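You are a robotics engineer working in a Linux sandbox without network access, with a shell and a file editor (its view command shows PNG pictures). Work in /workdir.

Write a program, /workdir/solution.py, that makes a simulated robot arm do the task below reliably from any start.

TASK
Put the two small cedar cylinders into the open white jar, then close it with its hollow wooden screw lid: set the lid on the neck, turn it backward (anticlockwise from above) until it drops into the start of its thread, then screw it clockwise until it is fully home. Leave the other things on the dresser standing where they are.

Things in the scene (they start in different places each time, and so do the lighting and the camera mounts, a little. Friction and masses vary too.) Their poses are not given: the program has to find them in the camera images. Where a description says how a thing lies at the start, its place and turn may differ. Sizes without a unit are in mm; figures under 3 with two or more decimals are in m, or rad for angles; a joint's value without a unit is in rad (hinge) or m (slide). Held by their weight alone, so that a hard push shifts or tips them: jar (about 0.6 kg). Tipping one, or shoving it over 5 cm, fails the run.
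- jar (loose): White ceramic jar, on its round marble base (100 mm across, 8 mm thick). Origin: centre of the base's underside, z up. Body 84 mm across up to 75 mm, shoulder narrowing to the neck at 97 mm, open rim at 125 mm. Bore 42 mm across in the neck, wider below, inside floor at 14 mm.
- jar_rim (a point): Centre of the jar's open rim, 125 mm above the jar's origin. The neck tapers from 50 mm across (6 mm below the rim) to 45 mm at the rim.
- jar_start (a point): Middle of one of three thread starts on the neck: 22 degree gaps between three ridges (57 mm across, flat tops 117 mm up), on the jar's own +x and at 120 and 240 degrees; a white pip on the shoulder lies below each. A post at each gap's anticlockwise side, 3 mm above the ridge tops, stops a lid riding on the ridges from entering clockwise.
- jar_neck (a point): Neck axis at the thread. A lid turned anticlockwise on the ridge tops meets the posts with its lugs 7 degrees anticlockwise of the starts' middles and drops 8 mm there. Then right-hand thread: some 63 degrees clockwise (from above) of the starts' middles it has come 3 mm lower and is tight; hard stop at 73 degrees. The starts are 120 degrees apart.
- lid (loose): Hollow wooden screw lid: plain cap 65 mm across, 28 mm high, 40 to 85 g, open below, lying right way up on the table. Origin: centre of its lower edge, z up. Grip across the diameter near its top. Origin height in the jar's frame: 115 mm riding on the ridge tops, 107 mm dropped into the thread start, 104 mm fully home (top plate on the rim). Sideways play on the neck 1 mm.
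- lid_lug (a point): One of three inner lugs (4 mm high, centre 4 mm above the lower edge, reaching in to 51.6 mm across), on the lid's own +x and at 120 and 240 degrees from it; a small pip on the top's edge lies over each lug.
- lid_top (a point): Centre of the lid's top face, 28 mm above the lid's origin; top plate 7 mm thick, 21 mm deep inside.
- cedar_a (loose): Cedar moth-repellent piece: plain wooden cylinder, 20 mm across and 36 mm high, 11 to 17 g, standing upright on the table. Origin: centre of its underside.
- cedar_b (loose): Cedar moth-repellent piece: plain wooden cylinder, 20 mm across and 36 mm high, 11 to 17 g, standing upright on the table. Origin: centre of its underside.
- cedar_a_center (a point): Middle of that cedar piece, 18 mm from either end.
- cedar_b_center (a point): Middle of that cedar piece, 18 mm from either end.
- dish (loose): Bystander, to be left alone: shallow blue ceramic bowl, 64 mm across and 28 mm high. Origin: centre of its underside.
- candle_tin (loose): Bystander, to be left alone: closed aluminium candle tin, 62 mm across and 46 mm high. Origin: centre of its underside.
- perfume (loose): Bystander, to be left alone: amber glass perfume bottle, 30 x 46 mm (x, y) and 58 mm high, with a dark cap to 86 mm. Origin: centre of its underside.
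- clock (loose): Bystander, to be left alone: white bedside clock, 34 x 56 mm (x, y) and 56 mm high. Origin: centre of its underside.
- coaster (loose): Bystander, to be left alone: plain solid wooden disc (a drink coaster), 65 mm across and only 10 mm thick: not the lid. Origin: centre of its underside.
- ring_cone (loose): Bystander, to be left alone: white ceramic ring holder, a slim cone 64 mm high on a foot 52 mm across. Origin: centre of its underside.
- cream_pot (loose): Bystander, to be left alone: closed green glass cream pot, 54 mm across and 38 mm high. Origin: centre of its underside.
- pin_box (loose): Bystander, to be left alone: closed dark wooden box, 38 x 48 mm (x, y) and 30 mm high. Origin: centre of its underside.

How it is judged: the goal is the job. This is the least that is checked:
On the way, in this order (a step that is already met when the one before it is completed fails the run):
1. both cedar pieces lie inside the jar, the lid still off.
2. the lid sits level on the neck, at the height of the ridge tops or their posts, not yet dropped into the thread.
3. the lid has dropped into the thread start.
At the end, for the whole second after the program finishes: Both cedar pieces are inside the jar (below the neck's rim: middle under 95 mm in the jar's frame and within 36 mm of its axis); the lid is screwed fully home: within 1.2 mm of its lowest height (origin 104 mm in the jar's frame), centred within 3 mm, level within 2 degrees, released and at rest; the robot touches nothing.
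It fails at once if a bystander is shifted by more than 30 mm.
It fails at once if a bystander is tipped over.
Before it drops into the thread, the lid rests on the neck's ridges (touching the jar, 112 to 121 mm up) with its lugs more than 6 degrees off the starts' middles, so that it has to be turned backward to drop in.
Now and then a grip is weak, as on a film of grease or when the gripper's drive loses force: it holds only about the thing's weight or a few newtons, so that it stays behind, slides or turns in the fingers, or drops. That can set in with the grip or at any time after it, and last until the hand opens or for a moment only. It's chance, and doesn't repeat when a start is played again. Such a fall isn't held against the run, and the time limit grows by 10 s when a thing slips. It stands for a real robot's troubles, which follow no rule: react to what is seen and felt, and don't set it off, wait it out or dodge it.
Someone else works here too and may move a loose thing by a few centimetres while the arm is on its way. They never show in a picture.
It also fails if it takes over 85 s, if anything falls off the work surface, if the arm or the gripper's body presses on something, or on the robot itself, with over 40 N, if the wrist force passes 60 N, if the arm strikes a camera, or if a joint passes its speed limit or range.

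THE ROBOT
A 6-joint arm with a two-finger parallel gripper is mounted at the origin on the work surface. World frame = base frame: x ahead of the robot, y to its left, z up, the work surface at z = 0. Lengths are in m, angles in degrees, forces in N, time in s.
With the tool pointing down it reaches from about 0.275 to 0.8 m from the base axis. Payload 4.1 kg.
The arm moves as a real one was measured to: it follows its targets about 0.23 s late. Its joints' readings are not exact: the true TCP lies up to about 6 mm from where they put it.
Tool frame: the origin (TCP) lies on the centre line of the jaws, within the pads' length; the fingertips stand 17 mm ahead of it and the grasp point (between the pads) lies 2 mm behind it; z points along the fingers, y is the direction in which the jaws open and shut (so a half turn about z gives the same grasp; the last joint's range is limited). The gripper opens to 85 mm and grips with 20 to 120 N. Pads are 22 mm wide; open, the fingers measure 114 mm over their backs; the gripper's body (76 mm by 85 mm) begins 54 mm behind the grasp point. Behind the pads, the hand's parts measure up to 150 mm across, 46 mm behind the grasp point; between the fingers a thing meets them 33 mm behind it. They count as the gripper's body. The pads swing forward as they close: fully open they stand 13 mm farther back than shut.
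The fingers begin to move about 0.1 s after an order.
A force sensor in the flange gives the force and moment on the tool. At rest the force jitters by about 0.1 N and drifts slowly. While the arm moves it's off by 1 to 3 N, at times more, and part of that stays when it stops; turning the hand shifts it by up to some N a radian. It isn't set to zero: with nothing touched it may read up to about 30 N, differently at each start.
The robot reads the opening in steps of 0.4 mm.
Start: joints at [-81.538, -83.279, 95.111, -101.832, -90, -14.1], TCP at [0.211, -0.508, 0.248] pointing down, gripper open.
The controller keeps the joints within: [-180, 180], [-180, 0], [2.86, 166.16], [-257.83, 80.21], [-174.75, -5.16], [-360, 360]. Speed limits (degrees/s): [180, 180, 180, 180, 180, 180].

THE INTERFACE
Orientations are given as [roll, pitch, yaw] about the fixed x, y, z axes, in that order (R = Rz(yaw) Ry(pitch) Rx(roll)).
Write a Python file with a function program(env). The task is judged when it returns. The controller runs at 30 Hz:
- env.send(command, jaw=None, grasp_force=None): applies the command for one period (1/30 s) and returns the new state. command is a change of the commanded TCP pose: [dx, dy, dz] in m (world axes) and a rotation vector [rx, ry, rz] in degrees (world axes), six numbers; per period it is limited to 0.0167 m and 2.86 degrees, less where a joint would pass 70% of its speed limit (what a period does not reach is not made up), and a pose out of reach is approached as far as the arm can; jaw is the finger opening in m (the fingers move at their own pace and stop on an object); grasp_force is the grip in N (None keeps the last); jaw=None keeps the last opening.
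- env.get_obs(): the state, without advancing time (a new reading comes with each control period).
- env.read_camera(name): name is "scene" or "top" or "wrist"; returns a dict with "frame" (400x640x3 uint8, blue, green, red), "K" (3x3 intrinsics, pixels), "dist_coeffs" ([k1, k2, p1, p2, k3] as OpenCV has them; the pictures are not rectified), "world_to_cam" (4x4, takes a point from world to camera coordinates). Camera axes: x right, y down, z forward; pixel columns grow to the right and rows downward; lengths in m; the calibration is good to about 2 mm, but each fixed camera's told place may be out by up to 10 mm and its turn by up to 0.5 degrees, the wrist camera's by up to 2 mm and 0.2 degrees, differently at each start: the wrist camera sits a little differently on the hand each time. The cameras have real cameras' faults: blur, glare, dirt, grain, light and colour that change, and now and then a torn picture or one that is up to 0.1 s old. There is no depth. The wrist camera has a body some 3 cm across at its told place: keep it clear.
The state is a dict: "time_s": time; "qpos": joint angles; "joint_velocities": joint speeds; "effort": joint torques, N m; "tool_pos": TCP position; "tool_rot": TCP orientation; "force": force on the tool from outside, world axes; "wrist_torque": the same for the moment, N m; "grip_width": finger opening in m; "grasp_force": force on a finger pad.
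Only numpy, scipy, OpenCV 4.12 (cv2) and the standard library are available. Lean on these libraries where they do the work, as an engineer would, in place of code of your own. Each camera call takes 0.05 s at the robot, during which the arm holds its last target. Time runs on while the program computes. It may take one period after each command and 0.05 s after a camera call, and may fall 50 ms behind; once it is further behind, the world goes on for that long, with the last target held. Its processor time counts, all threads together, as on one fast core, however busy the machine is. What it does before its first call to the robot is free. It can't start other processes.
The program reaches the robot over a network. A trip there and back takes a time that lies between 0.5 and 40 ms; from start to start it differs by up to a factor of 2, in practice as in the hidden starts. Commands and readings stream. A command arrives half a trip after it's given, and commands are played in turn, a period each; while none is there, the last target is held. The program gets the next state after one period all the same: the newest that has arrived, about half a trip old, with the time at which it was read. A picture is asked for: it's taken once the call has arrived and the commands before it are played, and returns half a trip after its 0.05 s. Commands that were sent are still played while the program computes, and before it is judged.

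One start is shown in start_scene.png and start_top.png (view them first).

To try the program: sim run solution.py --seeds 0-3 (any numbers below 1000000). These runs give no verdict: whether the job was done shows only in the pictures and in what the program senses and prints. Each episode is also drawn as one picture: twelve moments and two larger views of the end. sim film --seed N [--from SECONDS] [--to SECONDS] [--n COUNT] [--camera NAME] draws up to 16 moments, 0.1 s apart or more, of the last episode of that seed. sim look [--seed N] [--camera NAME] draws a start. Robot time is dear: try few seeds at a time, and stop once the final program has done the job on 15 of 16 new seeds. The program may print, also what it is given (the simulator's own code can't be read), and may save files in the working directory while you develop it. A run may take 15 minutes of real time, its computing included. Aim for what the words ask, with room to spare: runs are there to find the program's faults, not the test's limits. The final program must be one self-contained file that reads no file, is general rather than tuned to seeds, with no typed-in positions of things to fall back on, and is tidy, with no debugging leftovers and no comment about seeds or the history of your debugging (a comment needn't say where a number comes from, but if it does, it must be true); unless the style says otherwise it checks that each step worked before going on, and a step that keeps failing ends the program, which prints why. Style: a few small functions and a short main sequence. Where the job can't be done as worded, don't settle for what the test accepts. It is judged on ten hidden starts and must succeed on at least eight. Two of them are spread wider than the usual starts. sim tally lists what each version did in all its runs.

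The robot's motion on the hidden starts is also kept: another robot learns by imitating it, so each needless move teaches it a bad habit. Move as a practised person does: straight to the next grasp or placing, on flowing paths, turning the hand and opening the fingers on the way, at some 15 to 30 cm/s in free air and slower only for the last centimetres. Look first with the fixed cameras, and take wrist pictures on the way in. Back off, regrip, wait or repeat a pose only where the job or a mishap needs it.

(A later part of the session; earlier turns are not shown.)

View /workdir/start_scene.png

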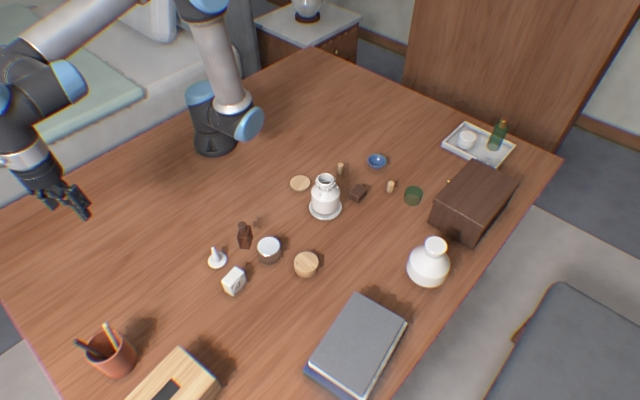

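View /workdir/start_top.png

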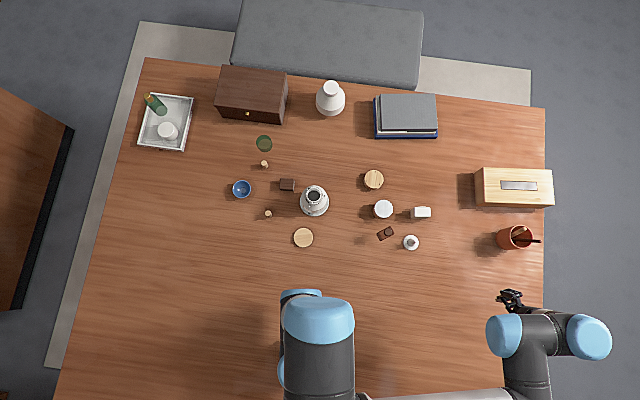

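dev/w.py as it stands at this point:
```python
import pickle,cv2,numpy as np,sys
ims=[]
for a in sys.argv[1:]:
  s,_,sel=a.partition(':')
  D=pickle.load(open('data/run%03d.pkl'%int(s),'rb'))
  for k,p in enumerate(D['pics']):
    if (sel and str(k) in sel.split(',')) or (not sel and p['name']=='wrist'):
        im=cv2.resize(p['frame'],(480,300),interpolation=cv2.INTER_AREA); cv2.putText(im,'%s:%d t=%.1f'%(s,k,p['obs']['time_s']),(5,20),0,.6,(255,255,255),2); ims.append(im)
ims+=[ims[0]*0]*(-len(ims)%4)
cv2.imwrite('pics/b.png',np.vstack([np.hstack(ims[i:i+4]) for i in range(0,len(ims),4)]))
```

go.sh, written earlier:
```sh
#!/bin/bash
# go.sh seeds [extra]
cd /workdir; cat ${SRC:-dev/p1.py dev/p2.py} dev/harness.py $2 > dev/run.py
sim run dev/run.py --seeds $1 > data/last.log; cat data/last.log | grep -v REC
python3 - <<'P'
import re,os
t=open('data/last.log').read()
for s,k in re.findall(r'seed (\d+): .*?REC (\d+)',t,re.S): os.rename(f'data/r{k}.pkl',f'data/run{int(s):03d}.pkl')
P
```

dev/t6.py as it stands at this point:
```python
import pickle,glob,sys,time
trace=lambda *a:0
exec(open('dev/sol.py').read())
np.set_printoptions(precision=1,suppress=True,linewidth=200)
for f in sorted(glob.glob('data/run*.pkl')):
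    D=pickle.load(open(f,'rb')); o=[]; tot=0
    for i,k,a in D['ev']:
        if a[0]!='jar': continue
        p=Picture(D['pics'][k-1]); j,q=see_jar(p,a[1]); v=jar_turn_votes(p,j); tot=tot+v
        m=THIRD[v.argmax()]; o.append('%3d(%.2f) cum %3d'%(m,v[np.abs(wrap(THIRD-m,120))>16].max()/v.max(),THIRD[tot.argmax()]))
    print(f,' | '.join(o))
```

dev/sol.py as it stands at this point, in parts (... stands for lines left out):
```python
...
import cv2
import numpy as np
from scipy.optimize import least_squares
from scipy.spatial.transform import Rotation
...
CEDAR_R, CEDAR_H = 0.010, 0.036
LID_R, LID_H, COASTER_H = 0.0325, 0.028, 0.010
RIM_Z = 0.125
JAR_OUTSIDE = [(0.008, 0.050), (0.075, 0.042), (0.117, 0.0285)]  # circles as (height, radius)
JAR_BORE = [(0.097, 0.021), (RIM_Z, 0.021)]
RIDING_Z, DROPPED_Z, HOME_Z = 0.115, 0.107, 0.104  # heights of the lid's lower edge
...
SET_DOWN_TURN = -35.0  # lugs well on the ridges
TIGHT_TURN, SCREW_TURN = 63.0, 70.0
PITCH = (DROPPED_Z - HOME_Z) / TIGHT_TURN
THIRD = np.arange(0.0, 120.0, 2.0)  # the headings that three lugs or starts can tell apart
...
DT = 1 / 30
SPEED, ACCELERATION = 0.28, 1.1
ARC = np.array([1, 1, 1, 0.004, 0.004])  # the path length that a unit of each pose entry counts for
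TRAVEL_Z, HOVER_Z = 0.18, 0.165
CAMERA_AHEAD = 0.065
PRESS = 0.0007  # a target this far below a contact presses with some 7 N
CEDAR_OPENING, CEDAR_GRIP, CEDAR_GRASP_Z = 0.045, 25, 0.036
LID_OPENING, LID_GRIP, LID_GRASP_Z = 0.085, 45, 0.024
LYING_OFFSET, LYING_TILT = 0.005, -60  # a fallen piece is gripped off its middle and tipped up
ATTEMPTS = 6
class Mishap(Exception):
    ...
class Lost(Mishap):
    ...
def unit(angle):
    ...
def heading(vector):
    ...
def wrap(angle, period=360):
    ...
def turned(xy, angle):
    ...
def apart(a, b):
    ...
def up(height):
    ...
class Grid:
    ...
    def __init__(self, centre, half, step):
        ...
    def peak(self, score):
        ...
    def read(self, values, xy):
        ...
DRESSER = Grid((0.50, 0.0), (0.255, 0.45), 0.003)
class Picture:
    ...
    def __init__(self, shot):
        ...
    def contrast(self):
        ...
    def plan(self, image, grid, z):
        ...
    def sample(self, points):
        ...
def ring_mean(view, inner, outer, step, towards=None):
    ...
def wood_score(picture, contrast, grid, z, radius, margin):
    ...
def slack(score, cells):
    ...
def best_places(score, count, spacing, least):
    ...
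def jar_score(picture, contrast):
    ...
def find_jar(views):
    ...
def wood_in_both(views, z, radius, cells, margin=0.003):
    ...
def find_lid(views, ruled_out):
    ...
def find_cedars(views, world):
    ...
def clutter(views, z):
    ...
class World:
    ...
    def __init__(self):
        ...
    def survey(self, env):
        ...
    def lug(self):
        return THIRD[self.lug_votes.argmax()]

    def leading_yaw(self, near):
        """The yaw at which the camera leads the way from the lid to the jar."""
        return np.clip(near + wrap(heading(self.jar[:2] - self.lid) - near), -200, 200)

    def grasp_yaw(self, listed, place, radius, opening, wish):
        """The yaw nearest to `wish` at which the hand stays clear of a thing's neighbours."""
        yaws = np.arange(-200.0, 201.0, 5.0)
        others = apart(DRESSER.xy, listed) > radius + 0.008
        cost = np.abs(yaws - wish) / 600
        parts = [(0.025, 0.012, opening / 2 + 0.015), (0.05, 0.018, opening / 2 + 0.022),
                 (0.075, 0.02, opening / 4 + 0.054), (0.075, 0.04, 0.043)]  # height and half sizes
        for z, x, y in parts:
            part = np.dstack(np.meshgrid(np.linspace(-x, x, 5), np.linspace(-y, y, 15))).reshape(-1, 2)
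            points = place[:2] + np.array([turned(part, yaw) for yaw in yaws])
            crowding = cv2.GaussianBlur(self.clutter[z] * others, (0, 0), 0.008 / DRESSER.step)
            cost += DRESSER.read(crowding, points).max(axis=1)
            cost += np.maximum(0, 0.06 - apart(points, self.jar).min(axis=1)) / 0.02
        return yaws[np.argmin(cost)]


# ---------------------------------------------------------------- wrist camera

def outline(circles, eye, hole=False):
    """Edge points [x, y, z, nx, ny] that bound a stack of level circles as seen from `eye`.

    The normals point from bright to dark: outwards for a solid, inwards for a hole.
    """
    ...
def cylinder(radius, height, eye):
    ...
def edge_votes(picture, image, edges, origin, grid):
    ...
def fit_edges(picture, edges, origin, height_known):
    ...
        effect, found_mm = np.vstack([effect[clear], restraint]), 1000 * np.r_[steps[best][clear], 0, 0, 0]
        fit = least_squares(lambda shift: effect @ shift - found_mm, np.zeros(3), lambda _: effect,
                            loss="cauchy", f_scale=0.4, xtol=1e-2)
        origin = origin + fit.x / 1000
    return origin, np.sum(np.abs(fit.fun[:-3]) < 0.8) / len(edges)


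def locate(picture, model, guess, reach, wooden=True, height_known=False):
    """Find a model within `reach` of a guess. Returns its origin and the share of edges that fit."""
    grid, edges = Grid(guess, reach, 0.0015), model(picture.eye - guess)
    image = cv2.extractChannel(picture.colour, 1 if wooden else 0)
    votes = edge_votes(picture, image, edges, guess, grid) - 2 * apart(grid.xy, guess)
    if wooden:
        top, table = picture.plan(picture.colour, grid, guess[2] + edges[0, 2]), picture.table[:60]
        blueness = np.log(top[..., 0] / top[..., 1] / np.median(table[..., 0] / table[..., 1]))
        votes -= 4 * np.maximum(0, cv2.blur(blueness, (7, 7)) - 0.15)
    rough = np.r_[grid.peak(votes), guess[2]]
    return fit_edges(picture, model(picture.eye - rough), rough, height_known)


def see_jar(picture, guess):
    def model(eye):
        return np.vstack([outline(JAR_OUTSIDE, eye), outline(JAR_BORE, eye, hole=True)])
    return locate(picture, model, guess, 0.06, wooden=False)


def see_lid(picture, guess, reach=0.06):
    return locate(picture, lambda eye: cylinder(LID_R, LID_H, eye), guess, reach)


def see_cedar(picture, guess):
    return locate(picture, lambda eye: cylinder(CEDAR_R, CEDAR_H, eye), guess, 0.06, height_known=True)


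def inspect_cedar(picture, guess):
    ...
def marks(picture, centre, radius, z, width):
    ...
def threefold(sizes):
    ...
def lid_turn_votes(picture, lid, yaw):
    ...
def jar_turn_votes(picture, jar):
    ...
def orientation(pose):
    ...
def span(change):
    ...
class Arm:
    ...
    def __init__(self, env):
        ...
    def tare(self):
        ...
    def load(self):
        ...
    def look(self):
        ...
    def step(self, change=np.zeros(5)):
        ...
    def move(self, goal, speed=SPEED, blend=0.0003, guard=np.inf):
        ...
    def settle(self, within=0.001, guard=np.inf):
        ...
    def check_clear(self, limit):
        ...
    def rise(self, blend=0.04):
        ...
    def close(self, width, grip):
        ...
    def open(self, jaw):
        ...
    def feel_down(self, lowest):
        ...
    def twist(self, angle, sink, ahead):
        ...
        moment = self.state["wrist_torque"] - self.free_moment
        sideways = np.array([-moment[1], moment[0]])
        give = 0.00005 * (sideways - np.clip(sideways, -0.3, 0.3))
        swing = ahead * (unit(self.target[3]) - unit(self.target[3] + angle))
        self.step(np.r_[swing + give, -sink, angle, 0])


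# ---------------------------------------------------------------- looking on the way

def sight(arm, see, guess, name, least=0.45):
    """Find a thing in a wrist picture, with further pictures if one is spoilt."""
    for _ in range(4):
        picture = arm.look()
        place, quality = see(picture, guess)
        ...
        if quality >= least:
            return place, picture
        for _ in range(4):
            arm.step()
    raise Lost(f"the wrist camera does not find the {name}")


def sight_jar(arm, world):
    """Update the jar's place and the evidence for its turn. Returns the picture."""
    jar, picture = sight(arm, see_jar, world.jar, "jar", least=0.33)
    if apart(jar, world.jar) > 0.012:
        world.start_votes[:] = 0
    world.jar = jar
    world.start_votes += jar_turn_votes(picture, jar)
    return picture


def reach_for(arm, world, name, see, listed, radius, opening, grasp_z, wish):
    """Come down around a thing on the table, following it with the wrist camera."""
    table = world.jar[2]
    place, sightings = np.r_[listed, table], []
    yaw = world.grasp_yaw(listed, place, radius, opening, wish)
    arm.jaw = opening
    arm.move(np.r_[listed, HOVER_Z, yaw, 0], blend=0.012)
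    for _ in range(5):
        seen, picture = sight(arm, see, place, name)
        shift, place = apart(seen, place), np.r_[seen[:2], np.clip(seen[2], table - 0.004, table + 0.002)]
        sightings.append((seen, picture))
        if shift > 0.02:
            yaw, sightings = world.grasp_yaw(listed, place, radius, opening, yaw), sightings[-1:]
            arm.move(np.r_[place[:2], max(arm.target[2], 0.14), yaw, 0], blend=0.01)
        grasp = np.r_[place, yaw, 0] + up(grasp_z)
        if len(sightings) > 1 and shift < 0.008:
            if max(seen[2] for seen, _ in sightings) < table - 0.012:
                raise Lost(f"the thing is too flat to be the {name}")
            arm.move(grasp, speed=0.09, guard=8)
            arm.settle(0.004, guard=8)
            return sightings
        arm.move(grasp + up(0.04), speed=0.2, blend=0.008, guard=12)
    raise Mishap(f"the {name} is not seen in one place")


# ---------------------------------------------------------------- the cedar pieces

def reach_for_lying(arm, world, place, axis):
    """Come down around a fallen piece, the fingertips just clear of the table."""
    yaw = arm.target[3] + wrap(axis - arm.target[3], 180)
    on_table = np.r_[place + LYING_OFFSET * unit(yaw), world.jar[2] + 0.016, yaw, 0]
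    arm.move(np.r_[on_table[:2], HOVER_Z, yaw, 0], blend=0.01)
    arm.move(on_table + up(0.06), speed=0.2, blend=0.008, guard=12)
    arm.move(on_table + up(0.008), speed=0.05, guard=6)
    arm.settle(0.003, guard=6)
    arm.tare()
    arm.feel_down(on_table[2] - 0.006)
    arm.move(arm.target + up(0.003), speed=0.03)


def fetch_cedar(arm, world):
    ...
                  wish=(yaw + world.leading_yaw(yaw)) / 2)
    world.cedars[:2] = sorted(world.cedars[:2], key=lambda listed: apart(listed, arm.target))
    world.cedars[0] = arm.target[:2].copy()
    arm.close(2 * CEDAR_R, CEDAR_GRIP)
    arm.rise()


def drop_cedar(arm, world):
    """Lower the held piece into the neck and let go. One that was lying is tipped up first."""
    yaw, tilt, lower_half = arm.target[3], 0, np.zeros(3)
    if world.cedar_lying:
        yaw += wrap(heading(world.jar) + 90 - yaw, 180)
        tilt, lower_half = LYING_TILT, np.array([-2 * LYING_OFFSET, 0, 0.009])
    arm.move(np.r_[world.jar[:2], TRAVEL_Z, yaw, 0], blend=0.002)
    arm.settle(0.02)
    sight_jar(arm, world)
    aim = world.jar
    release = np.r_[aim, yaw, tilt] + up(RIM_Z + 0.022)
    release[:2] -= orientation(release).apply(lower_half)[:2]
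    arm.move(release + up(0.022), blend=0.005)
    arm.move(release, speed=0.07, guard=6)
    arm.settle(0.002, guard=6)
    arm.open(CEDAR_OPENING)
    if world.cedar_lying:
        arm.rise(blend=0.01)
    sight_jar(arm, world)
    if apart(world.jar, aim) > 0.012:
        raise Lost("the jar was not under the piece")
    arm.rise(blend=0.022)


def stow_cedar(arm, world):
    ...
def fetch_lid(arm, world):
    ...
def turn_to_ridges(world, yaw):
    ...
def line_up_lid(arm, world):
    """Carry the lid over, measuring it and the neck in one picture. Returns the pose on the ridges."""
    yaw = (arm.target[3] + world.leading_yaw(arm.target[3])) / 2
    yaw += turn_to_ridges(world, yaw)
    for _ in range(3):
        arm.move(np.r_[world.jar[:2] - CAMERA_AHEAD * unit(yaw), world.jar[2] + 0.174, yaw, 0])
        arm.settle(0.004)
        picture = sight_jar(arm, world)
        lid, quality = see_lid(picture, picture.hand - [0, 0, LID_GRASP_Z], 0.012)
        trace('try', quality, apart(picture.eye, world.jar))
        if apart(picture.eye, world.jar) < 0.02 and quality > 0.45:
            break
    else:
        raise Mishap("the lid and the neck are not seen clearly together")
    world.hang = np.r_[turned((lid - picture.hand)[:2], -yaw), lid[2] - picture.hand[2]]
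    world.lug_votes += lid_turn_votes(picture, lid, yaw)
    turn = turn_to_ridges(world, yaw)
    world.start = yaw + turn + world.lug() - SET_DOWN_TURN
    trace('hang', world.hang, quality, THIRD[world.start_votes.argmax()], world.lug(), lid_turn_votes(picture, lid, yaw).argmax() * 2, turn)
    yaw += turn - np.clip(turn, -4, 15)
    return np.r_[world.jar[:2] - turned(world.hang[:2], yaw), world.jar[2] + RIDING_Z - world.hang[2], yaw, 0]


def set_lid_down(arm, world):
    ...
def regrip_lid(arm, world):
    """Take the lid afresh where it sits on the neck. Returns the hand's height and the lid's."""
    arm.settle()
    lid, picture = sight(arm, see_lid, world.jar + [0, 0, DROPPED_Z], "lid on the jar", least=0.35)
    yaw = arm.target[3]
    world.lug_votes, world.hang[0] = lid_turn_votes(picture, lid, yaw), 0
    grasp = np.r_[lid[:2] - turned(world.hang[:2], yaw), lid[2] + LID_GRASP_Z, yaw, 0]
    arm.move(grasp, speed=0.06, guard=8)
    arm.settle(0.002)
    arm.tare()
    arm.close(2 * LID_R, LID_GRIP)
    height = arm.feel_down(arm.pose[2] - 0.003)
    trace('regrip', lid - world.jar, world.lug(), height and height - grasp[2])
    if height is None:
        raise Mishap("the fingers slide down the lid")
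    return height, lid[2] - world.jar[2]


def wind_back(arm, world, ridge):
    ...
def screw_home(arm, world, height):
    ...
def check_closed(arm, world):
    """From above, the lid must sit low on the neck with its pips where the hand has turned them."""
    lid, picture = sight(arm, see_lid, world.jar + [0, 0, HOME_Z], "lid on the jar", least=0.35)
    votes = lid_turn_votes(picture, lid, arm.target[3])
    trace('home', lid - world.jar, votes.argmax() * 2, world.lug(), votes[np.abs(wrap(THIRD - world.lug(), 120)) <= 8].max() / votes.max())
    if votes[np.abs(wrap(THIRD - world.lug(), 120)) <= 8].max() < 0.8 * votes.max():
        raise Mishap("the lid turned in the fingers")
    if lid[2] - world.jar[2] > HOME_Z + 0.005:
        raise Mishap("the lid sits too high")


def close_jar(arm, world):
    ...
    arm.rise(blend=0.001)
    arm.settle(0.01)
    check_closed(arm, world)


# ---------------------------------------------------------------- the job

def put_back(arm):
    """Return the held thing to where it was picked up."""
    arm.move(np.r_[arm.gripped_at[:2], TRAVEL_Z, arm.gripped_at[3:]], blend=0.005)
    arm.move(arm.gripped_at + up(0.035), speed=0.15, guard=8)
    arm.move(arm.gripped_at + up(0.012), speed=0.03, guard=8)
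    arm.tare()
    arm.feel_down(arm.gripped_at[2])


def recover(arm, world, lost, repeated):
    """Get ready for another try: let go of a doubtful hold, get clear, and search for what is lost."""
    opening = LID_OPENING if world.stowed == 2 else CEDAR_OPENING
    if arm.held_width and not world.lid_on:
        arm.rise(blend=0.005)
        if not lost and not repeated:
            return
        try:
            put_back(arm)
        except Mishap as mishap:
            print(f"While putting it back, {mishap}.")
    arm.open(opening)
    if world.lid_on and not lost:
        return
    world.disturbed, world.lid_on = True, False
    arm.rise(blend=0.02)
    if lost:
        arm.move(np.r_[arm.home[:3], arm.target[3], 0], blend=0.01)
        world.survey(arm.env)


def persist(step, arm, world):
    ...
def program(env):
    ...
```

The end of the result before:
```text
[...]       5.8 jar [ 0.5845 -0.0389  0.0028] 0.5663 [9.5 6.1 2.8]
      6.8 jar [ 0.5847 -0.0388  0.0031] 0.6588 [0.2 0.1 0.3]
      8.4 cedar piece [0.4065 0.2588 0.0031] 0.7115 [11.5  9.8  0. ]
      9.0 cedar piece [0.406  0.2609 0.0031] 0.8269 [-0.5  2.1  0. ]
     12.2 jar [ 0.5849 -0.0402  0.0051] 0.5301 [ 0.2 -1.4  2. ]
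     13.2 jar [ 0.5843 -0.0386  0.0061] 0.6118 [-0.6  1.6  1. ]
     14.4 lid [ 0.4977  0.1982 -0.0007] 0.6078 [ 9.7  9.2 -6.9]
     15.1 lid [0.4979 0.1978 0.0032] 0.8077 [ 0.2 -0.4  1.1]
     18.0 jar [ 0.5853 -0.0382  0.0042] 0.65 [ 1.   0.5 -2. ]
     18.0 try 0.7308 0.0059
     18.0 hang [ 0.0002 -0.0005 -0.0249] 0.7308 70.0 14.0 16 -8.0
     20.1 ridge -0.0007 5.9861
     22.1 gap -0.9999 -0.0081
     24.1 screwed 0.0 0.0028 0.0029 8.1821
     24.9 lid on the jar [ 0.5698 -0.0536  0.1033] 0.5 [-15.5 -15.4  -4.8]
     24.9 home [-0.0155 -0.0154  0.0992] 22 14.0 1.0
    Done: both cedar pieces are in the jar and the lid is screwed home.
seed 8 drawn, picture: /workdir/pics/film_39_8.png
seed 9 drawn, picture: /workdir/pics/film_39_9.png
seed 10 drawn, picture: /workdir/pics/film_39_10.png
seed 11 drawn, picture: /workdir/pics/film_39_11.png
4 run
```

```bash
cd /workdir; python3 - <<'E'
import pickle
for s in (9,11):
    D=pickle.load(open('data/run%03d.pkl'%s,'rb')); print([(k-1,a[0]) for i,k,a in D['ev'] if 'on the' in a[0]])
E
python3 dev/w.py 9:13,14,15,16,17,18 11:3,4,11,13,14,15
```

View /workdir/pics/b.png

```text
[(14, 'lid on the jar'), (15, 'lid on the jar'), (16, 'lid on the jar'), (17, 'lid on the jar'), (18, 'lid on the jar')]
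[(15, 'lid on the jar')]
```

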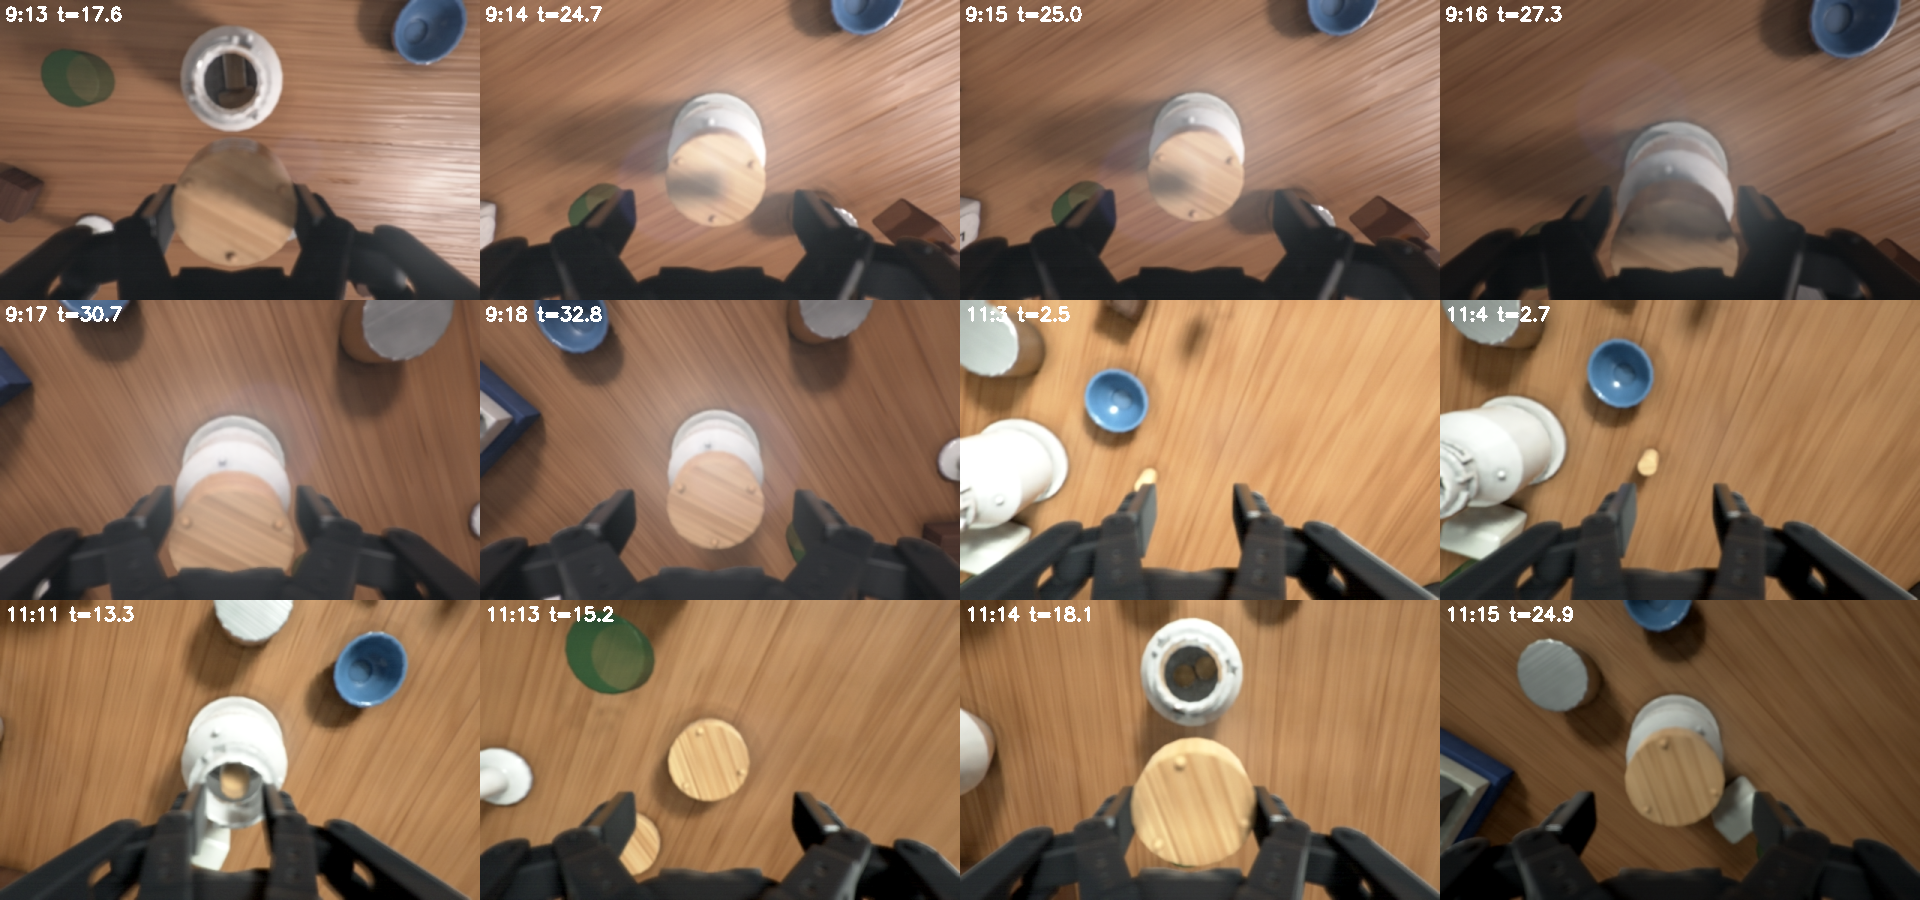

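```bash
cd /workdir; python3 - <<'E'
s=open('dev/sol.py').read()
def R(a,b,n=1):
    global s
    assert s.count(a)==n,(a,s.count(a)); s=s.replace(a,b)
R('''def see_lid(picture, guess, reach=0.06):
    return locate(picture, lambda eye: cylinder(LID_R, LID_H, eye), guess, reach)
''','''def see_lid(picture, guess):
    return locate(picture, lambda eye: cylinder(LID_R, LID_H, eye), guess)


def gauge_lid(picture, guess):
    """The lid in the hand or on the neck, where only its height is in doubt."""
    edges = cylinder(LID_R, LID_H, picture.eye - guess)
    fits = [fit_edges(picture, edges, guess + [0, 0, z], False) for z in (0, -0.007, 0.007)]
    return max(((lid, quality * (apart(lid, guess) < 0.008)) for lid, quality in fits), key=lambda fit: fit[1])
''')
R("def locate(picture, model, guess, reach, wooden","def locate(picture, model, guess, wooden")
R("within `reach` of a guess","within 6 cm of a guess")
R("Grid(guess, reach, 0.0015)","Grid(guess, 0.06, 0.0015)")
R("guess, 0.06, wooden","guess, wooden"); R("guess, 0.06, height","guess, height")
R("see_lid(picture, picture.hand - [0, 0, LID_GRASP_Z], 0.012)","gauge_lid(picture, picture.hand - [0, 0, LID_GRASP_Z])")
R('sight(arm, see_lid, world.jar + [0, 0, DROPPED_Z], "lid on the jar", least=0.35)','sight(arm, gauge_lid, world.jar + [0, 0, DROPPED_Z + 0.002], "lid on the jar")')
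R('sight(arm, see_lid, world.jar + [0, 0, HOME_Z], "lid on the jar", least=0.35)','sight(arm, gauge_lid, world.jar + [0, 0, HOME_Z], "lid on the jar")')
R('''    sight_jar(arm, world)
    if apart(world.jar, aim)''','''    sight_jar(arm, world)
    world.jar[2] = aim[2]
    if apart(world.jar, aim)''')
open('dev/sol.py','w').write(s)
E
cat > dev/t7.py <<'E'
import pickle,glob,sys,time
trace=lambda *a:0
exec(open('dev/sol.py').read())
np.set_printoptions(precision=1,suppress=True,linewidth=200)
for f in sorted(glob.glob('data/run*.pkl')):
    D=pickle.load(open(f,'rb')); o=[]
    jar=[a for i,k,a in D['ev'] if a[0]=='jar'][-1][1]
    for i,k,a in D['ev']:
        sh=D['pics'][k-1]
        if a[0]=='hang': g=sh['obs']['tool_pos']-[0,0,.024]
        elif a[0]=='lid on the jar': g=jar+[0,0,.104]
        else: continue
        p=Picture(sh); t=time.time(); l,q=gauge_lid(p,g); o.append('%s %s %.2f %d'%(a[0][:4],(l-g)*1000,q,2*lid_turn_votes(p,l,sh['obs']['tool_rot'][2]).argmax()))
    print(f,' | '.join(o),round(time.time()-t,3))
E
python3 dev/t7.py
cat > dev/f_drop.py <<'E'

_st={'n':0,'k':0}
def _fault(s,c,jaw,f):
    # let go of the first thing carried, part-way to the jar
    if s.log and _st['n']==0 and jaw==0.0 and s.log[-1][2]['tool_pos'][2]>0.15 and s.log[-1][2]['grip_width']<.03: _st['n']=1; _st['k']=4
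    if _st['k']>0: _st['k']-=1; jaw=0.03
    return c,jaw,f
E
dev/go.sh 12-14 dev/f_drop.py
```

```text
data/run000.pkl hang [-0.9 -2.3 -2.4] 0.85 106 0.082
data/run001.pkl hang [0.5 1.8 0.5] 0.76 100 0.114
data/run002.pkl hang [-2.7  2.7 -1. ] 0.75 4 | lid  [ 0.8  2.1 -1. ] 0.82 118 0.047
data/run003.pkl hang [-0.6 -0.9 -1.8] 0.92 22 0.051
data/run004.pkl hang [-0.2 -0.7 -6. ] 0.75 114 | lid  [-0.2 -1.3 -0.2] 0.88 114 0.042
data/run005.pkl hang [-0.4 -0.7 -3.8] 0.71 86 | lid  [-1.   1.2  0.4] 0.90 84 0.042
data/run006.pkl hang [ 0.6 -1.1 -3.3] 0.85 100 | lid  [-0.3 -0.5 -0.2] 0.85 96 0.045
data/run007.pkl hang [ 0.3 -0.7 -0.8] 0.94 46 | lid  [ 0.2  0.1 -0.5] 0.94 48 0.043
data/run008.pkl hang [-0.9 -0.5 -0.1] 0.90 114 | lid  [ 0.1  0.1 -0.1] 0.92 112 0.05
data/run009.pkl hang [ 0.9 -2.5 -0.2] 0.75 54 | lid  [-1.2  0.6 -0.7] 0.92 56 | lid  [-1.   0.4 -0.3] 0.87 56 | lid  [-2.1  0.1 -1.3] 0.65 56 | lid  [ 2.1 -1.1  5. ] 0.37 88 | lid  [ 0.1  1.6 -5.4] 0.38 84 0.06
data/run010.pkl hang [-1.   0.6  1.7] 0.94 106 | lid  [0.4 0.5 0.3] 0.96 108 0.029
data/run011.pkl hang [-1.6  2.  -0.8] 0.79 14 | lid  [ 0.6  1.  -1.5] 0.94 16 0.09
seed 12: ran (42.33 s, 0.88 s of it while the program computed)
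  peaks (forces smoothed over 0.04 s; joint_speed as a share of its limit): {'wrist_N': 23.5, 'joint_speed': 0.47}
  printed:
      2.8 cedar piece [ 0.5936 -0.0925  0.    ] 0.5385 [-2.4  0.5  0. ]
      3.4 cedar piece [ 0.5944 -0.0917  0.    ] 0.5385 [0.8 0.8 0. ]
    stow_cedar at 5.7 s: the thing slipped out of the fingers.
     11.8 inspect 0.8677 488 [ 0.6074 -0.0755] [0.0136 0.0352]
     18.1 jar [0.4513 0.0861 0.0049] 0.5802 [-3.7  3.6  4.9]
     21.3 jar [0.451  0.0842 0.0007] 0.65 [-0.4 -1.9 -4.2]
     22.8 inspect 0.4708 347 [0.5144 0.3506] [0.018  0.0185]
     23.9 cedar piece [0.5147 0.35   0.0049] 0.7115 [ 0.3 -0.5 -0. ]
     24.5 cedar piece [0.5147 0.3499 0.0049] 0.7692 [-0.  -0.1 -0. ]
     27.5 jar [0.4503 0.0808 0.0054] 0.631 [-0.7 -3.4  0.4]
     28.4 jar [0.4513 0.0852 0.0055] 0.679 [1.  4.4 0.1]
     30.4 lid [0.6185 0.3197 0.0047] 0.75 [-1.5  4.7 -0.7]
     31.0 lid [0.6183 0.3196 0.007 ] 0.7451 [-0.2 -0.1  2.3]
     34.2 jar [0.4523 0.085  0.0054] 0.65 [ 1.1 -0.2  0.1]
     34.2 try 0.8654 0.0018
     34.2 hang [-0.0003  0.0001 -0.0255] 0.8654 4.0 38.0 38 -6.0
     36.3 ridge -0.0011 8.1683
     38.2 gap -6.0 -0.0081
     40.2 screwed 0.0 0.0028 0.0029 14.2444
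     41.0 lid on the jar [0.4521 0.0849 0.1081] 0.8654 [-0.2 -0.1 -1.3]
     41.0 home [-0.0002 -0.0001  0.1027] 40 38.0 1.0
    Done: both cedar pieces are in the jar and the lid is screwed home.
seed 13: ran (40.65 s, 0.82 s of it while the program computed)
  peaks (forces smoothed over 0.04 s; joint_speed as a share of its limit): {'wrist_N': 23.54, 'joint_speed': 0.46}; upsets: ['cedar_a was moved 32 mm at 20.5 s']
  printed:
      2.2 cedar piece [ 0.4788 -0.1843  0.    ] 0.5686 [-3.2 -1.3  0. ]
      2.8 cedar piece [ 0.479  -0.1834  0.    ] 0.8269 [0.2 0.9 0. ]
    stow_cedar at 5.2 s: the thing slipped out of the fingers.
     10.8 inspect 0.6237 554 [ 0.5398 -0.1177] [0.0156 0.0347]
     16.9 jar [ 0.5559 -0.0456  0.0068] 0.6429 [-2.6 -2.1  6.8]
     20.0 jar [ 0.5558 -0.046   0.001 ] 0.525 [-0.1 -0.4 -5.8]
     21.8 inspect 0.2941 332 [0.4328 0.1663] [0.0174 0.0182]
     23.0 cedar piece [0.4355 0.1661 0.0068] 0.7885 [ 2.7 -0.2 -0. ]
     23.6 cedar piece [0.4355 0.1662 0.0068] 0.7255 [ 0.   0.1 -0. ]
     26.4 jar [ 0.5581 -0.0489  0.0061] 0.561 [ 2.3 -2.9 -0.7]
     27.4 jar [ 0.5568 -0.0473  0.0082] 0.5882 [-1.4  1.6  2.1]
     28.7 lid [0.61   0.075  0.0042] 0.7308 [-4.  -3.  -1.9]
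     29.4 lid [ 0.6101  0.0768 -0.0048] 0.5192 [ 0.   1.8 -9. ]
     32.5 jar [ 0.5565 -0.0448  0.0052] 0.6375 [-0.3  2.5 -0.9]
     32.5 try 0.75 0.0012
     32.5 hang [ 0.0011 -0.0009 -0.0215] 0.75 34.0 42.0 44 -4.0
     34.5 ridge -0.0002 6.1143
     36.5 gap -3.0 -0.008
     38.5 screwed 0.0 0.0029 0.0029 10.3335
     39.3 lid on the jar [ 0.5578 -0.045   0.1091] 0.8654 [ 1.3 -0.2 -0.1]
     39.3 home [ 0.0013 -0.0002  0.1039] 42 42.0 1.0
    Done: both cedar pieces are in the jar and the lid is screwed home.
seed 14: stopped at 14.99 s: the force at the wrist passed 60 N (14.99 s, 0.81 s of it while the program computed)
  peaks (forces smoothed over 0.04 s; joint_speed as a share of its limit): {'wrist_N': 65.71, 'joint_speed': 0.41}
  printed:
      3.0 cedar piece [0.5226 0.048  0.    ] 0.6538 [ 4.6 -6.   0. ]
      3.6 cedar piece [0.5219 0.0476 0.    ] 0.8039 [-0.7 -0.4  0. ]
    stow_cedar at 5.9 s: the thing slipped out of the fingers.
     12.9 inspect 0.5528 517 [0.6752 0.0973] [0.0141 0.0364]
seed 12 drawn, picture: /workdir/pics/film_42_12.png
seed 13 drawn, picture: /workdir/pics/film_42_13.png
seed 14 drawn, picture: /workdir/pics/film_42_14.png
3 run
```

```bash
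cd /workdir; sim film --seed 12 --from 13 --to 22 --n 12; python3 dev/w.py 12:7,9,10,14,15,16 13:7,9,10,14,15,16
```

View /workdir/pics/film_42_14.png

View /workdir/pics/b.png

```text
picture: /workdir/pics/part_0_12.png
```

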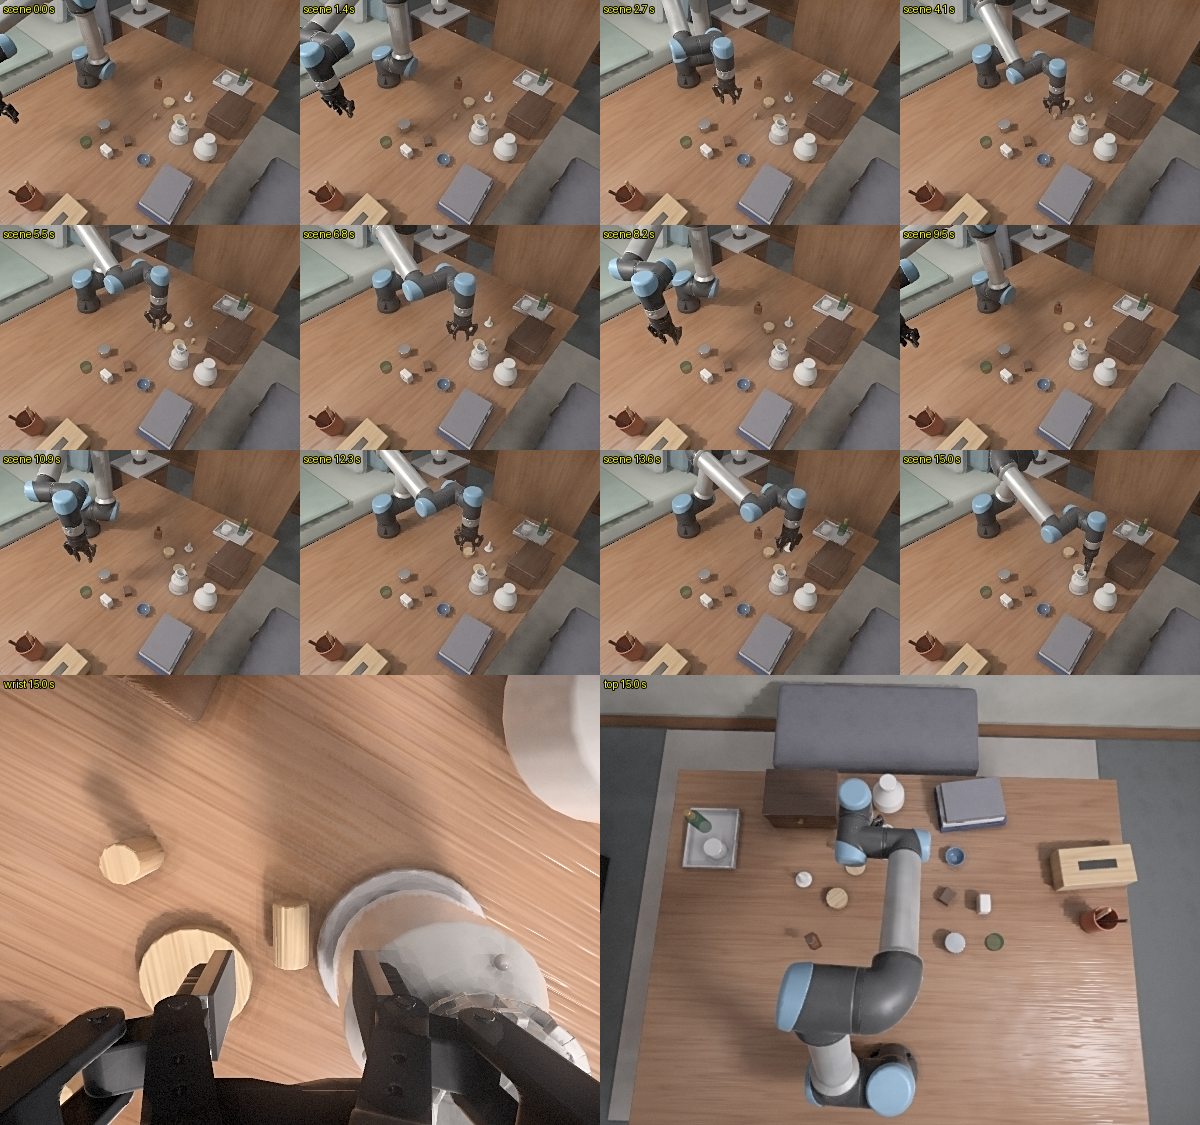

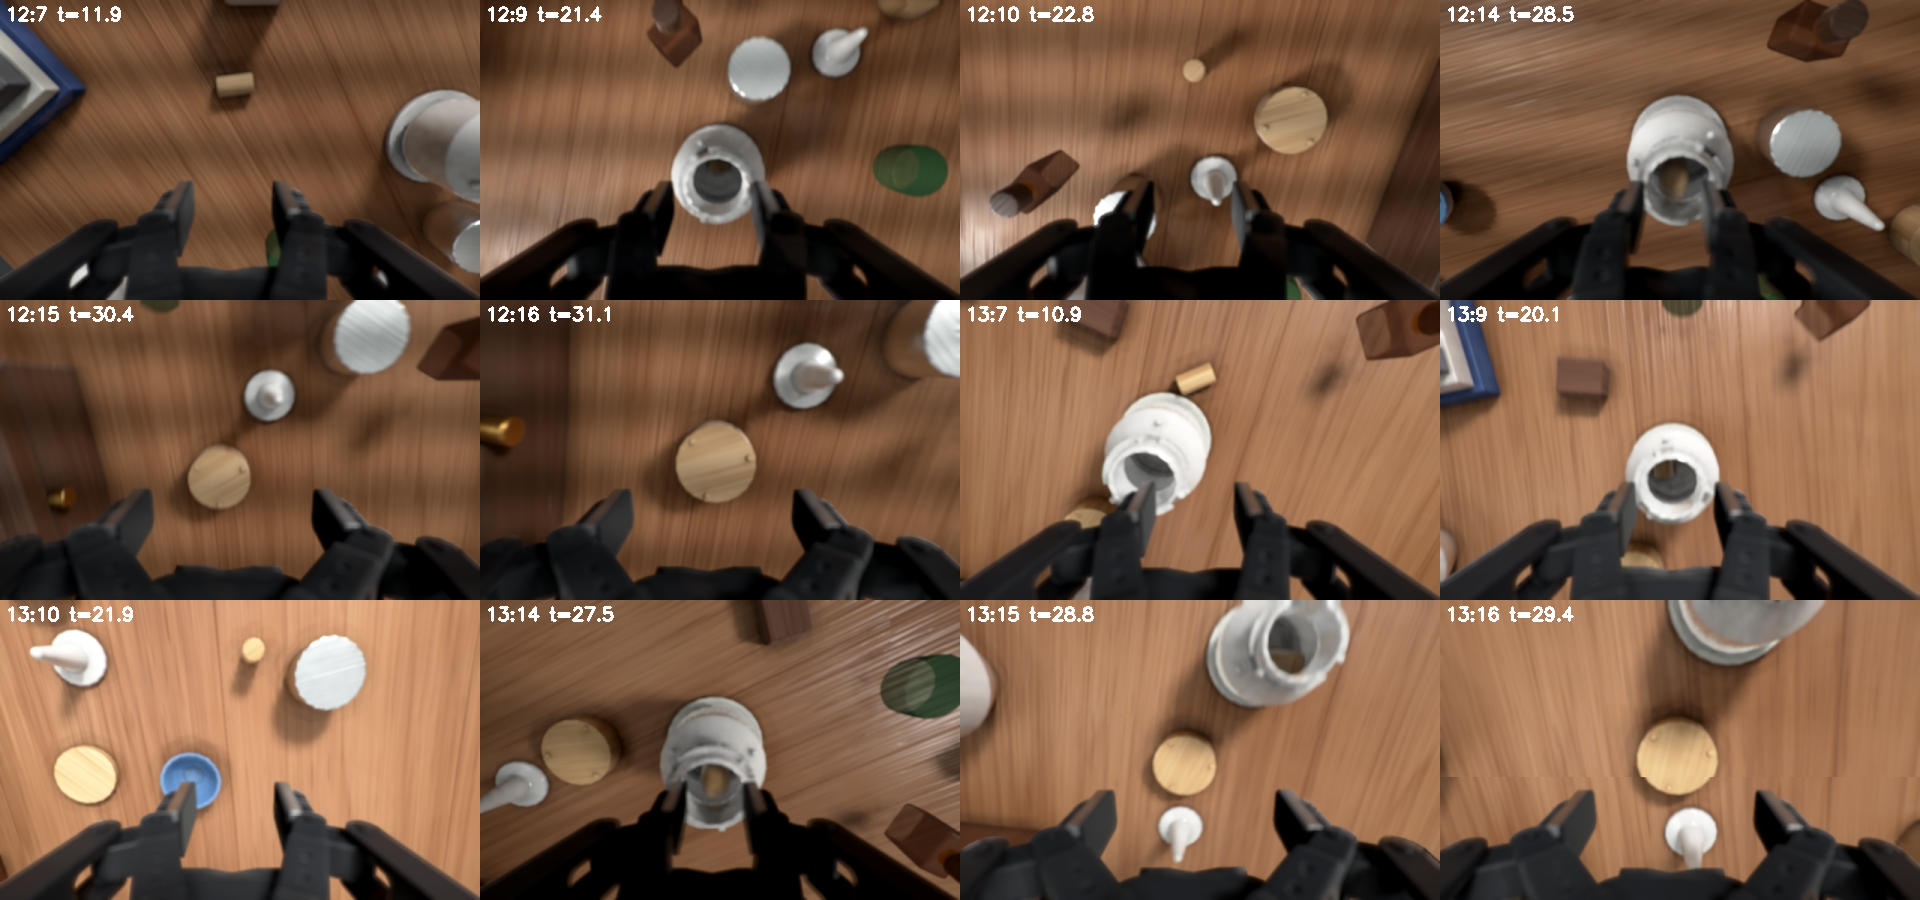

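```bash
cd /workdir; python3 - <<'E'
s=open('dev/sol.py').read()
def R(a,b,n=1):
    global s
    assert s.count(a)==n,(a,s.count(a)); s=s.replace(a,b)
def between(a,b,new):
    global s
    i=s.index(a); j=s.index(b,i); s=s[:i]+new+s[j:]
between("    def grasp_yaw(","# ---------------------------------------------------------------- wrist camera",'''    def crowding(self, listed, place, radius, opening, yaws):
        """For each yaw, how near the hand comes to a thing's neighbours: about 1 where it touches."""
        others, cost = apart(DRESSER.xy, listed) > radius + 0.008, np.zeros(len(yaws))
        parts = [(0.025, 0.012, opening / 2 + 0.015), (0.05, 0.018, opening / 2 + 0.022),
                 (0.075, 0.02, opening / 4 + 0.054), (0.075, 0.04, 0.043)]  # height and half sizes
        for z, x, y in parts:
            part = np.dstack(np.meshgrid(np.linspace(-x, x, 5), np.linspace(-y, y, 15))).reshape(-1, 2)
            points = place[:2] + np.array([turned(part, yaw) for yaw in yaws])
            nearness = cv2.GaussianBlur(self.clutter[z] * others, (0, 0), 0.008 / DRESSER.step)
            cost += DRESSER.read(nearness, points).max(axis=1)
            cost += np.maximum(0, 0.06 - apart(points, self.jar).min(axis=1)) / 0.02
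        return cost

    def grasp_yaw(self, listed, place, radius, opening, wish):
        """The yaw nearest to `wish` at which the hand stays clear of a thing's neighbours."""
        yaws = np.arange(-200.0, 201.0, 5.0)
        return yaws[np.argmin(self.crowding(listed, place, radius, opening, yaws) + np.abs(yaws - wish) / 600)]

    def free_spot(self, near):
        taken = np.uint8((self.clutter[0.025] > 0.3) | (apart(DRESSER.xy, self.jar) < 0.08))
        room = cv2.distanceTransform(1 - taken, cv2.DIST_L2, 3) * DRESSER.step
        room[DRESSER.xy[..., 0] > 0.65] = 0
        return DRESSER.peak(np.minimum(room, 0.07) - 0.15 * apart(DRESSER.xy, near))


''')
between("def reach_for_lying(","def drop_cedar(",'''def look_down_on(arm, place):
    yaw, arm.jaw = arm.target[3], CEDAR_OPENING
    arm.move(np.r_[place - CAMERA_AHEAD * unit(yaw), HOVER_Z, yaw, 0])
    arm.settle(0.003)
    return inspect_cedar(arm.look(), place)


def reach_to_table(arm, world, place, yaw, lean=0):
    """Come down along the fingers until the table is felt, and stop just clear of it."""
    touch = np.r_[place, world.jar[2] + 0.017, yaw, 0]
    touch += np.r_[orientation(touch).apply([0, 0, 0.008]) - orientation([0, 0, 0, yaw, lean]).apply([0, 0, 0.008]), 0, lean]
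    back = np.r_[-orientation(touch).apply([0, 0, 1]), 0, 0]
    arm.move(np.r_[touch[:2] + 0.06 * back[:2], HOVER_Z, yaw, lean], blend=0.005)
    arm.move(touch + 0.06 * back, speed=0.15, blend=0.004, guard=10)
    arm.move(touch + up(0.008), speed=0.035, guard=6)
    arm.tare()
    arm.feel_down(touch[2] - 0.006)
    arm.move(arm.target + up(0.003), speed=0.03)


def move_clear(arm, world, place, yaw, lean, width):
    """Lay a fallen piece that cannot be gripped properly where it is on a free spot."""
    arm.jaw = width + 0.018
    reach_to_table(arm, world, place, yaw, lean)
    arm.close(width, CEDAR_GRIP)
    arm.move(arm.target + np.r_[0.001 * lean * unit(yaw), 0.06, 0, 0], speed=0.15, blend=0.02)
    arm.move(np.r_[arm.target[:2], HOVER_Z, yaw, lean], blend=0.02)
    spot = world.free_spot(place)
    arm.gripped_at[:2] = spot
    put_back(arm)
    arm.open(width + 0.018)
    arm.rise(blend=0.02)
    return spot


def lying_grasp(arm, world, place, axis):
    """Yaw, lean and width of the least crowded grasp of a fallen piece: across it, or by its ends."""
    yaws = arm.target[3] + wrap(axis + np.array([0, 180, 90, 270]) - arm.target[3])
    widths = np.repeat([2 * CEDAR_R, CEDAR_H], 2)
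    if apart(place, world.jar) < 0.09:
        best = np.abs(wrap(yaws - heading(world.jar[:2] - place))).argmin()
        return yaws[best], -25, widths[best]
    cost = world.crowding(place, place, CEDAR_H / 2 + 0.004, CEDAR_OPENING, yaws) + [0, 0, 0.5, 0.5]
    best = np.argmin(cost + np.abs(yaws - arm.target[3]) / 600)
    return yaws[best], 0, widths[best]


def fetch_cedar(arm, world):
    """Pick up the nearest piece, which after a mishap may lie on its side."""
    likely = np.array(world.cedars[:2 - world.stowed])
    place, axis = world.cedars.pop(apart(likely, arm.target).argmin()), None
    if world.disturbed:
        place, axis = look_down_on(arm, place)
    world.cedars.insert(0, place)
    if axis is not None:
        yaw, lean, width = lying_grasp(arm, world, place, axis)
        if lean or width == CEDAR_H:
            world.cedars[0] = move_clear(arm, world, place, yaw, lean, width)
            place, axis = look_down_on(arm, world.cedars[0])
    world.cedar_lying, yaw = axis is not None, arm.target[3]
    if world.cedar_lying:
        yaw += wrap(axis - yaw, 180)
        reach_to_table(arm, world, place + LYING_OFFSET * unit(yaw), yaw)
    else:
        reach_for(arm, world, "cedar piece", see_cedar, place, CEDAR_R, CEDAR_OPENING, CEDAR_GRASP_Z,
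                  wish=(yaw + world.leading_yaw(yaw)) / 2)
    world.cedars[:2] = sorted(world.cedars[:2], key=lambda listed: apart(listed, arm.target))
    world.cedars[0] = arm.target[:2].copy()
    arm.close(2 * CEDAR_R, CEDAR_GRIP)
    arm.rise()


''')
R('''    touch = np.r_[place, world.jar[2] + 0.017, yaw, 0]
    touch += np.r_[orientation(touch).apply([0, 0, 0.008]) - orientation([0, 0, 0, yaw, lean]).apply([0, 0, 0.008]), 0, lean]
    back = np.r_[-orientation(touch).apply([0, 0, 1]), 0, 0]
''','''    touch = np.r_[place, world.jar[2] + 0.008, yaw, lean]
    back = np.r_[orientation(touch).apply([0, 0, -1]), 0, 0]
    touch += 0.009 * back + up(0.011 * abs(unit(lean)[1]))  # a leaning pad lands on its corner
''')
between("def put_back(arm):","def recover(","")
R('''def reach_for(arm''','''def put_back(arm):
    """Lower the held thing to the table at the pose of its grasp."""
    arm.move(np.r_[arm.gripped_at[:2], TRAVEL_Z, arm.gripped_at[3:]], blend=0.005)
    arm.move(arm.gripped_at + up(0.035), speed=0.15, guard=8)
    arm.move(arm.gripped_at + up(0.005), speed=0.03, guard=8)
    arm.tare()
    arm.feel_down(arm.gripped_at[2] - 0.001)


def reach_for(arm''')
R("- looking on the way","- picking up and putting down")
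open('dev/sol.py','w').write(s)
E
dev/go.sh 13-14 dev/f_drop.py
```

```text
seed 13: ran (55.15 s, 0.82 s of it while the program computed)
  peaks (forces smoothed over 0.04 s; joint_speed as a share of its limit): {'wrist_N': 26.73, 'joint_speed': 0.43}; upsets: ['cedar_a was moved 32 mm at 34.6 s']
  printed:
      2.3 cedar piece [ 0.4789 -0.1841 -0.    ] 0.6275 [-3.1 -1.1 -0. ]
      2.9 cedar piece [ 0.4791 -0.1834  0.    ] 0.8077 [0.1 0.7 0. ]
    stow_cedar at 5.2 s: the thing slipped out of the fingers.
     10.8 inspect 0.6406 583 [ 0.5452 -0.1237] [0.0162 0.0352]
     23.9 inspect 0.241 520 [ 0.4669 -0.1575] [0.0173 0.0355]
     30.9 jar [ 0.559  -0.0459  0.0029] 0.494 [ 0.5 -2.4  2.9]
     34.1 jar [ 0.5584 -0.0467  0.0025] 0.5732 [-0.6 -0.9 -0.3]
     35.5 inspect 0.3343 327 [0.4346 0.1656] [0.0176 0.0178]
     36.7 cedar piece [0.436  0.1693 0.0029] 0.8077 [ 1.4  3.6 -0. ]
     37.3 cedar piece [0.4356 0.1692 0.0029] 0.8269 [-0.4 -0.1 -0. ]
     40.2 jar [ 0.5578 -0.0448  0.0058] 0.619 [-0.6  2.   2.9]
     41.2 jar [ 0.5575 -0.0447  0.0066] 0.7976 [-0.2  0.   0.8]
     43.0 lid [0.6104 0.076  0.0037] 0.8269 [-3.6 -2.  -2.1]
     43.6 lid [0.6102 0.0753 0.0063] 0.8654 [-0.2 -0.7  2.6]
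     46.4 jar [ 0.5563 -0.0466  0.0059] 0.5625 [-1.2 -1.9  0.1]
     46.4 try 0.9231 0.0007
     46.4 hang [-0.0006 -0.0012 -0.0258] 0.9231 32.0 40.0 46 12.0
     48.5 ridge -0.0011 7.1413
     51.0 gap -4.0 -0.008
     53.0 screwed 0.0 0.0028 0.0029 9.9447
     53.7 lid on the jar [ 0.5559 -0.0456  0.1078] 0.8077 [-0.4  1.  -2.1]
     53.7 home [-0.0004  0.001   0.1019] 44 40.0 1.0
    Done: both cedar pieces are in the jar and the lid is screwed home.
seed 14: ran (53.05 s, 0.84 s of it while the program computed)
  peaks (forces smoothed over 0.04 s; joint_speed as a share of its limit): {'wrist_N': 25.42, 'joint_speed': 0.47}
  printed:
      3.0 cedar piece [0.5228 0.0477 0.    ] 0.6731 [ 4.8 -6.3  0. ]
      3.6 cedar piece [0.522  0.0476 0.    ] 0.8269 [-0.8 -0.1  0. ]
    stow_cedar at 5.9 s: the thing slipped out of the fingers.
     12.9 inspect 0.6121 503 [0.674  0.0965] [0.0138 0.0358]
     23.8 inspect 0.5865 528 [0.5373 0.0769] [0.0147 0.0354]
     30.8 jar [0.6928 0.0329 0.0073] 0.6747 [ 9.8 -7.6  7.3]
     33.9 jar [0.6928 0.0322 0.003 ] 0.5833 [ 0.  -0.8 -4.3]
     34.9 inspect 0.3126 350 [0.6751 0.1861] [0.0181 0.0185]
     36.0 cedar piece [0.6747 0.187  0.0073] 0.8077 [-0.4  1.  -0. ]
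     36.6 cedar piece [0.6748 0.1873 0.0073] 0.7255 [ 0.1  0.3 -0. ]
     39.1 jar [0.6918 0.033  0.0088] 0.5476 [-1.   0.8  1.5]
     40.0 jar [0.6917 0.0328 0.008 ] 0.7765 [-0.1 -0.2 -0.9]
     41.3 lid [0.5095 0.1829 0.0025] 0.7115 [ 6.5 -9.1 -6.3]
     41.9 lid [0.5099 0.1836 0.0058] 0.8077 [0.3 0.7 1. ]
     44.8 jar [0.6918 0.0336 0.006 ] 0.6375 [ 0.1  0.8 -2.8]
     44.8 try 0.7308 0.0025
     44.8 hang [-0.0006 -0.0007 -0.0262] 0.7308 10.0 106.0 104 -4.0
     46.9 ridge -0.0004 5.7802
     48.9 gap -3.0 -0.0079
     50.9 screwed 0.0 0.0028 0.0029 7.1882
     51.6 lid on the jar [0.6909 0.0342 0.1083] 0.8846 [-0.9  0.7 -1.7]
     51.6 home [-0.0009  0.0007  0.1023] 108 106.0 1.0
    Done: both cedar pieces are in the jar and the lid is screwed home.
seed 13 drawn, picture: /workdir/pics/film_44_13.png
seed 14 drawn, picture: /workdir/pics/film_44_14.png
2 run
```

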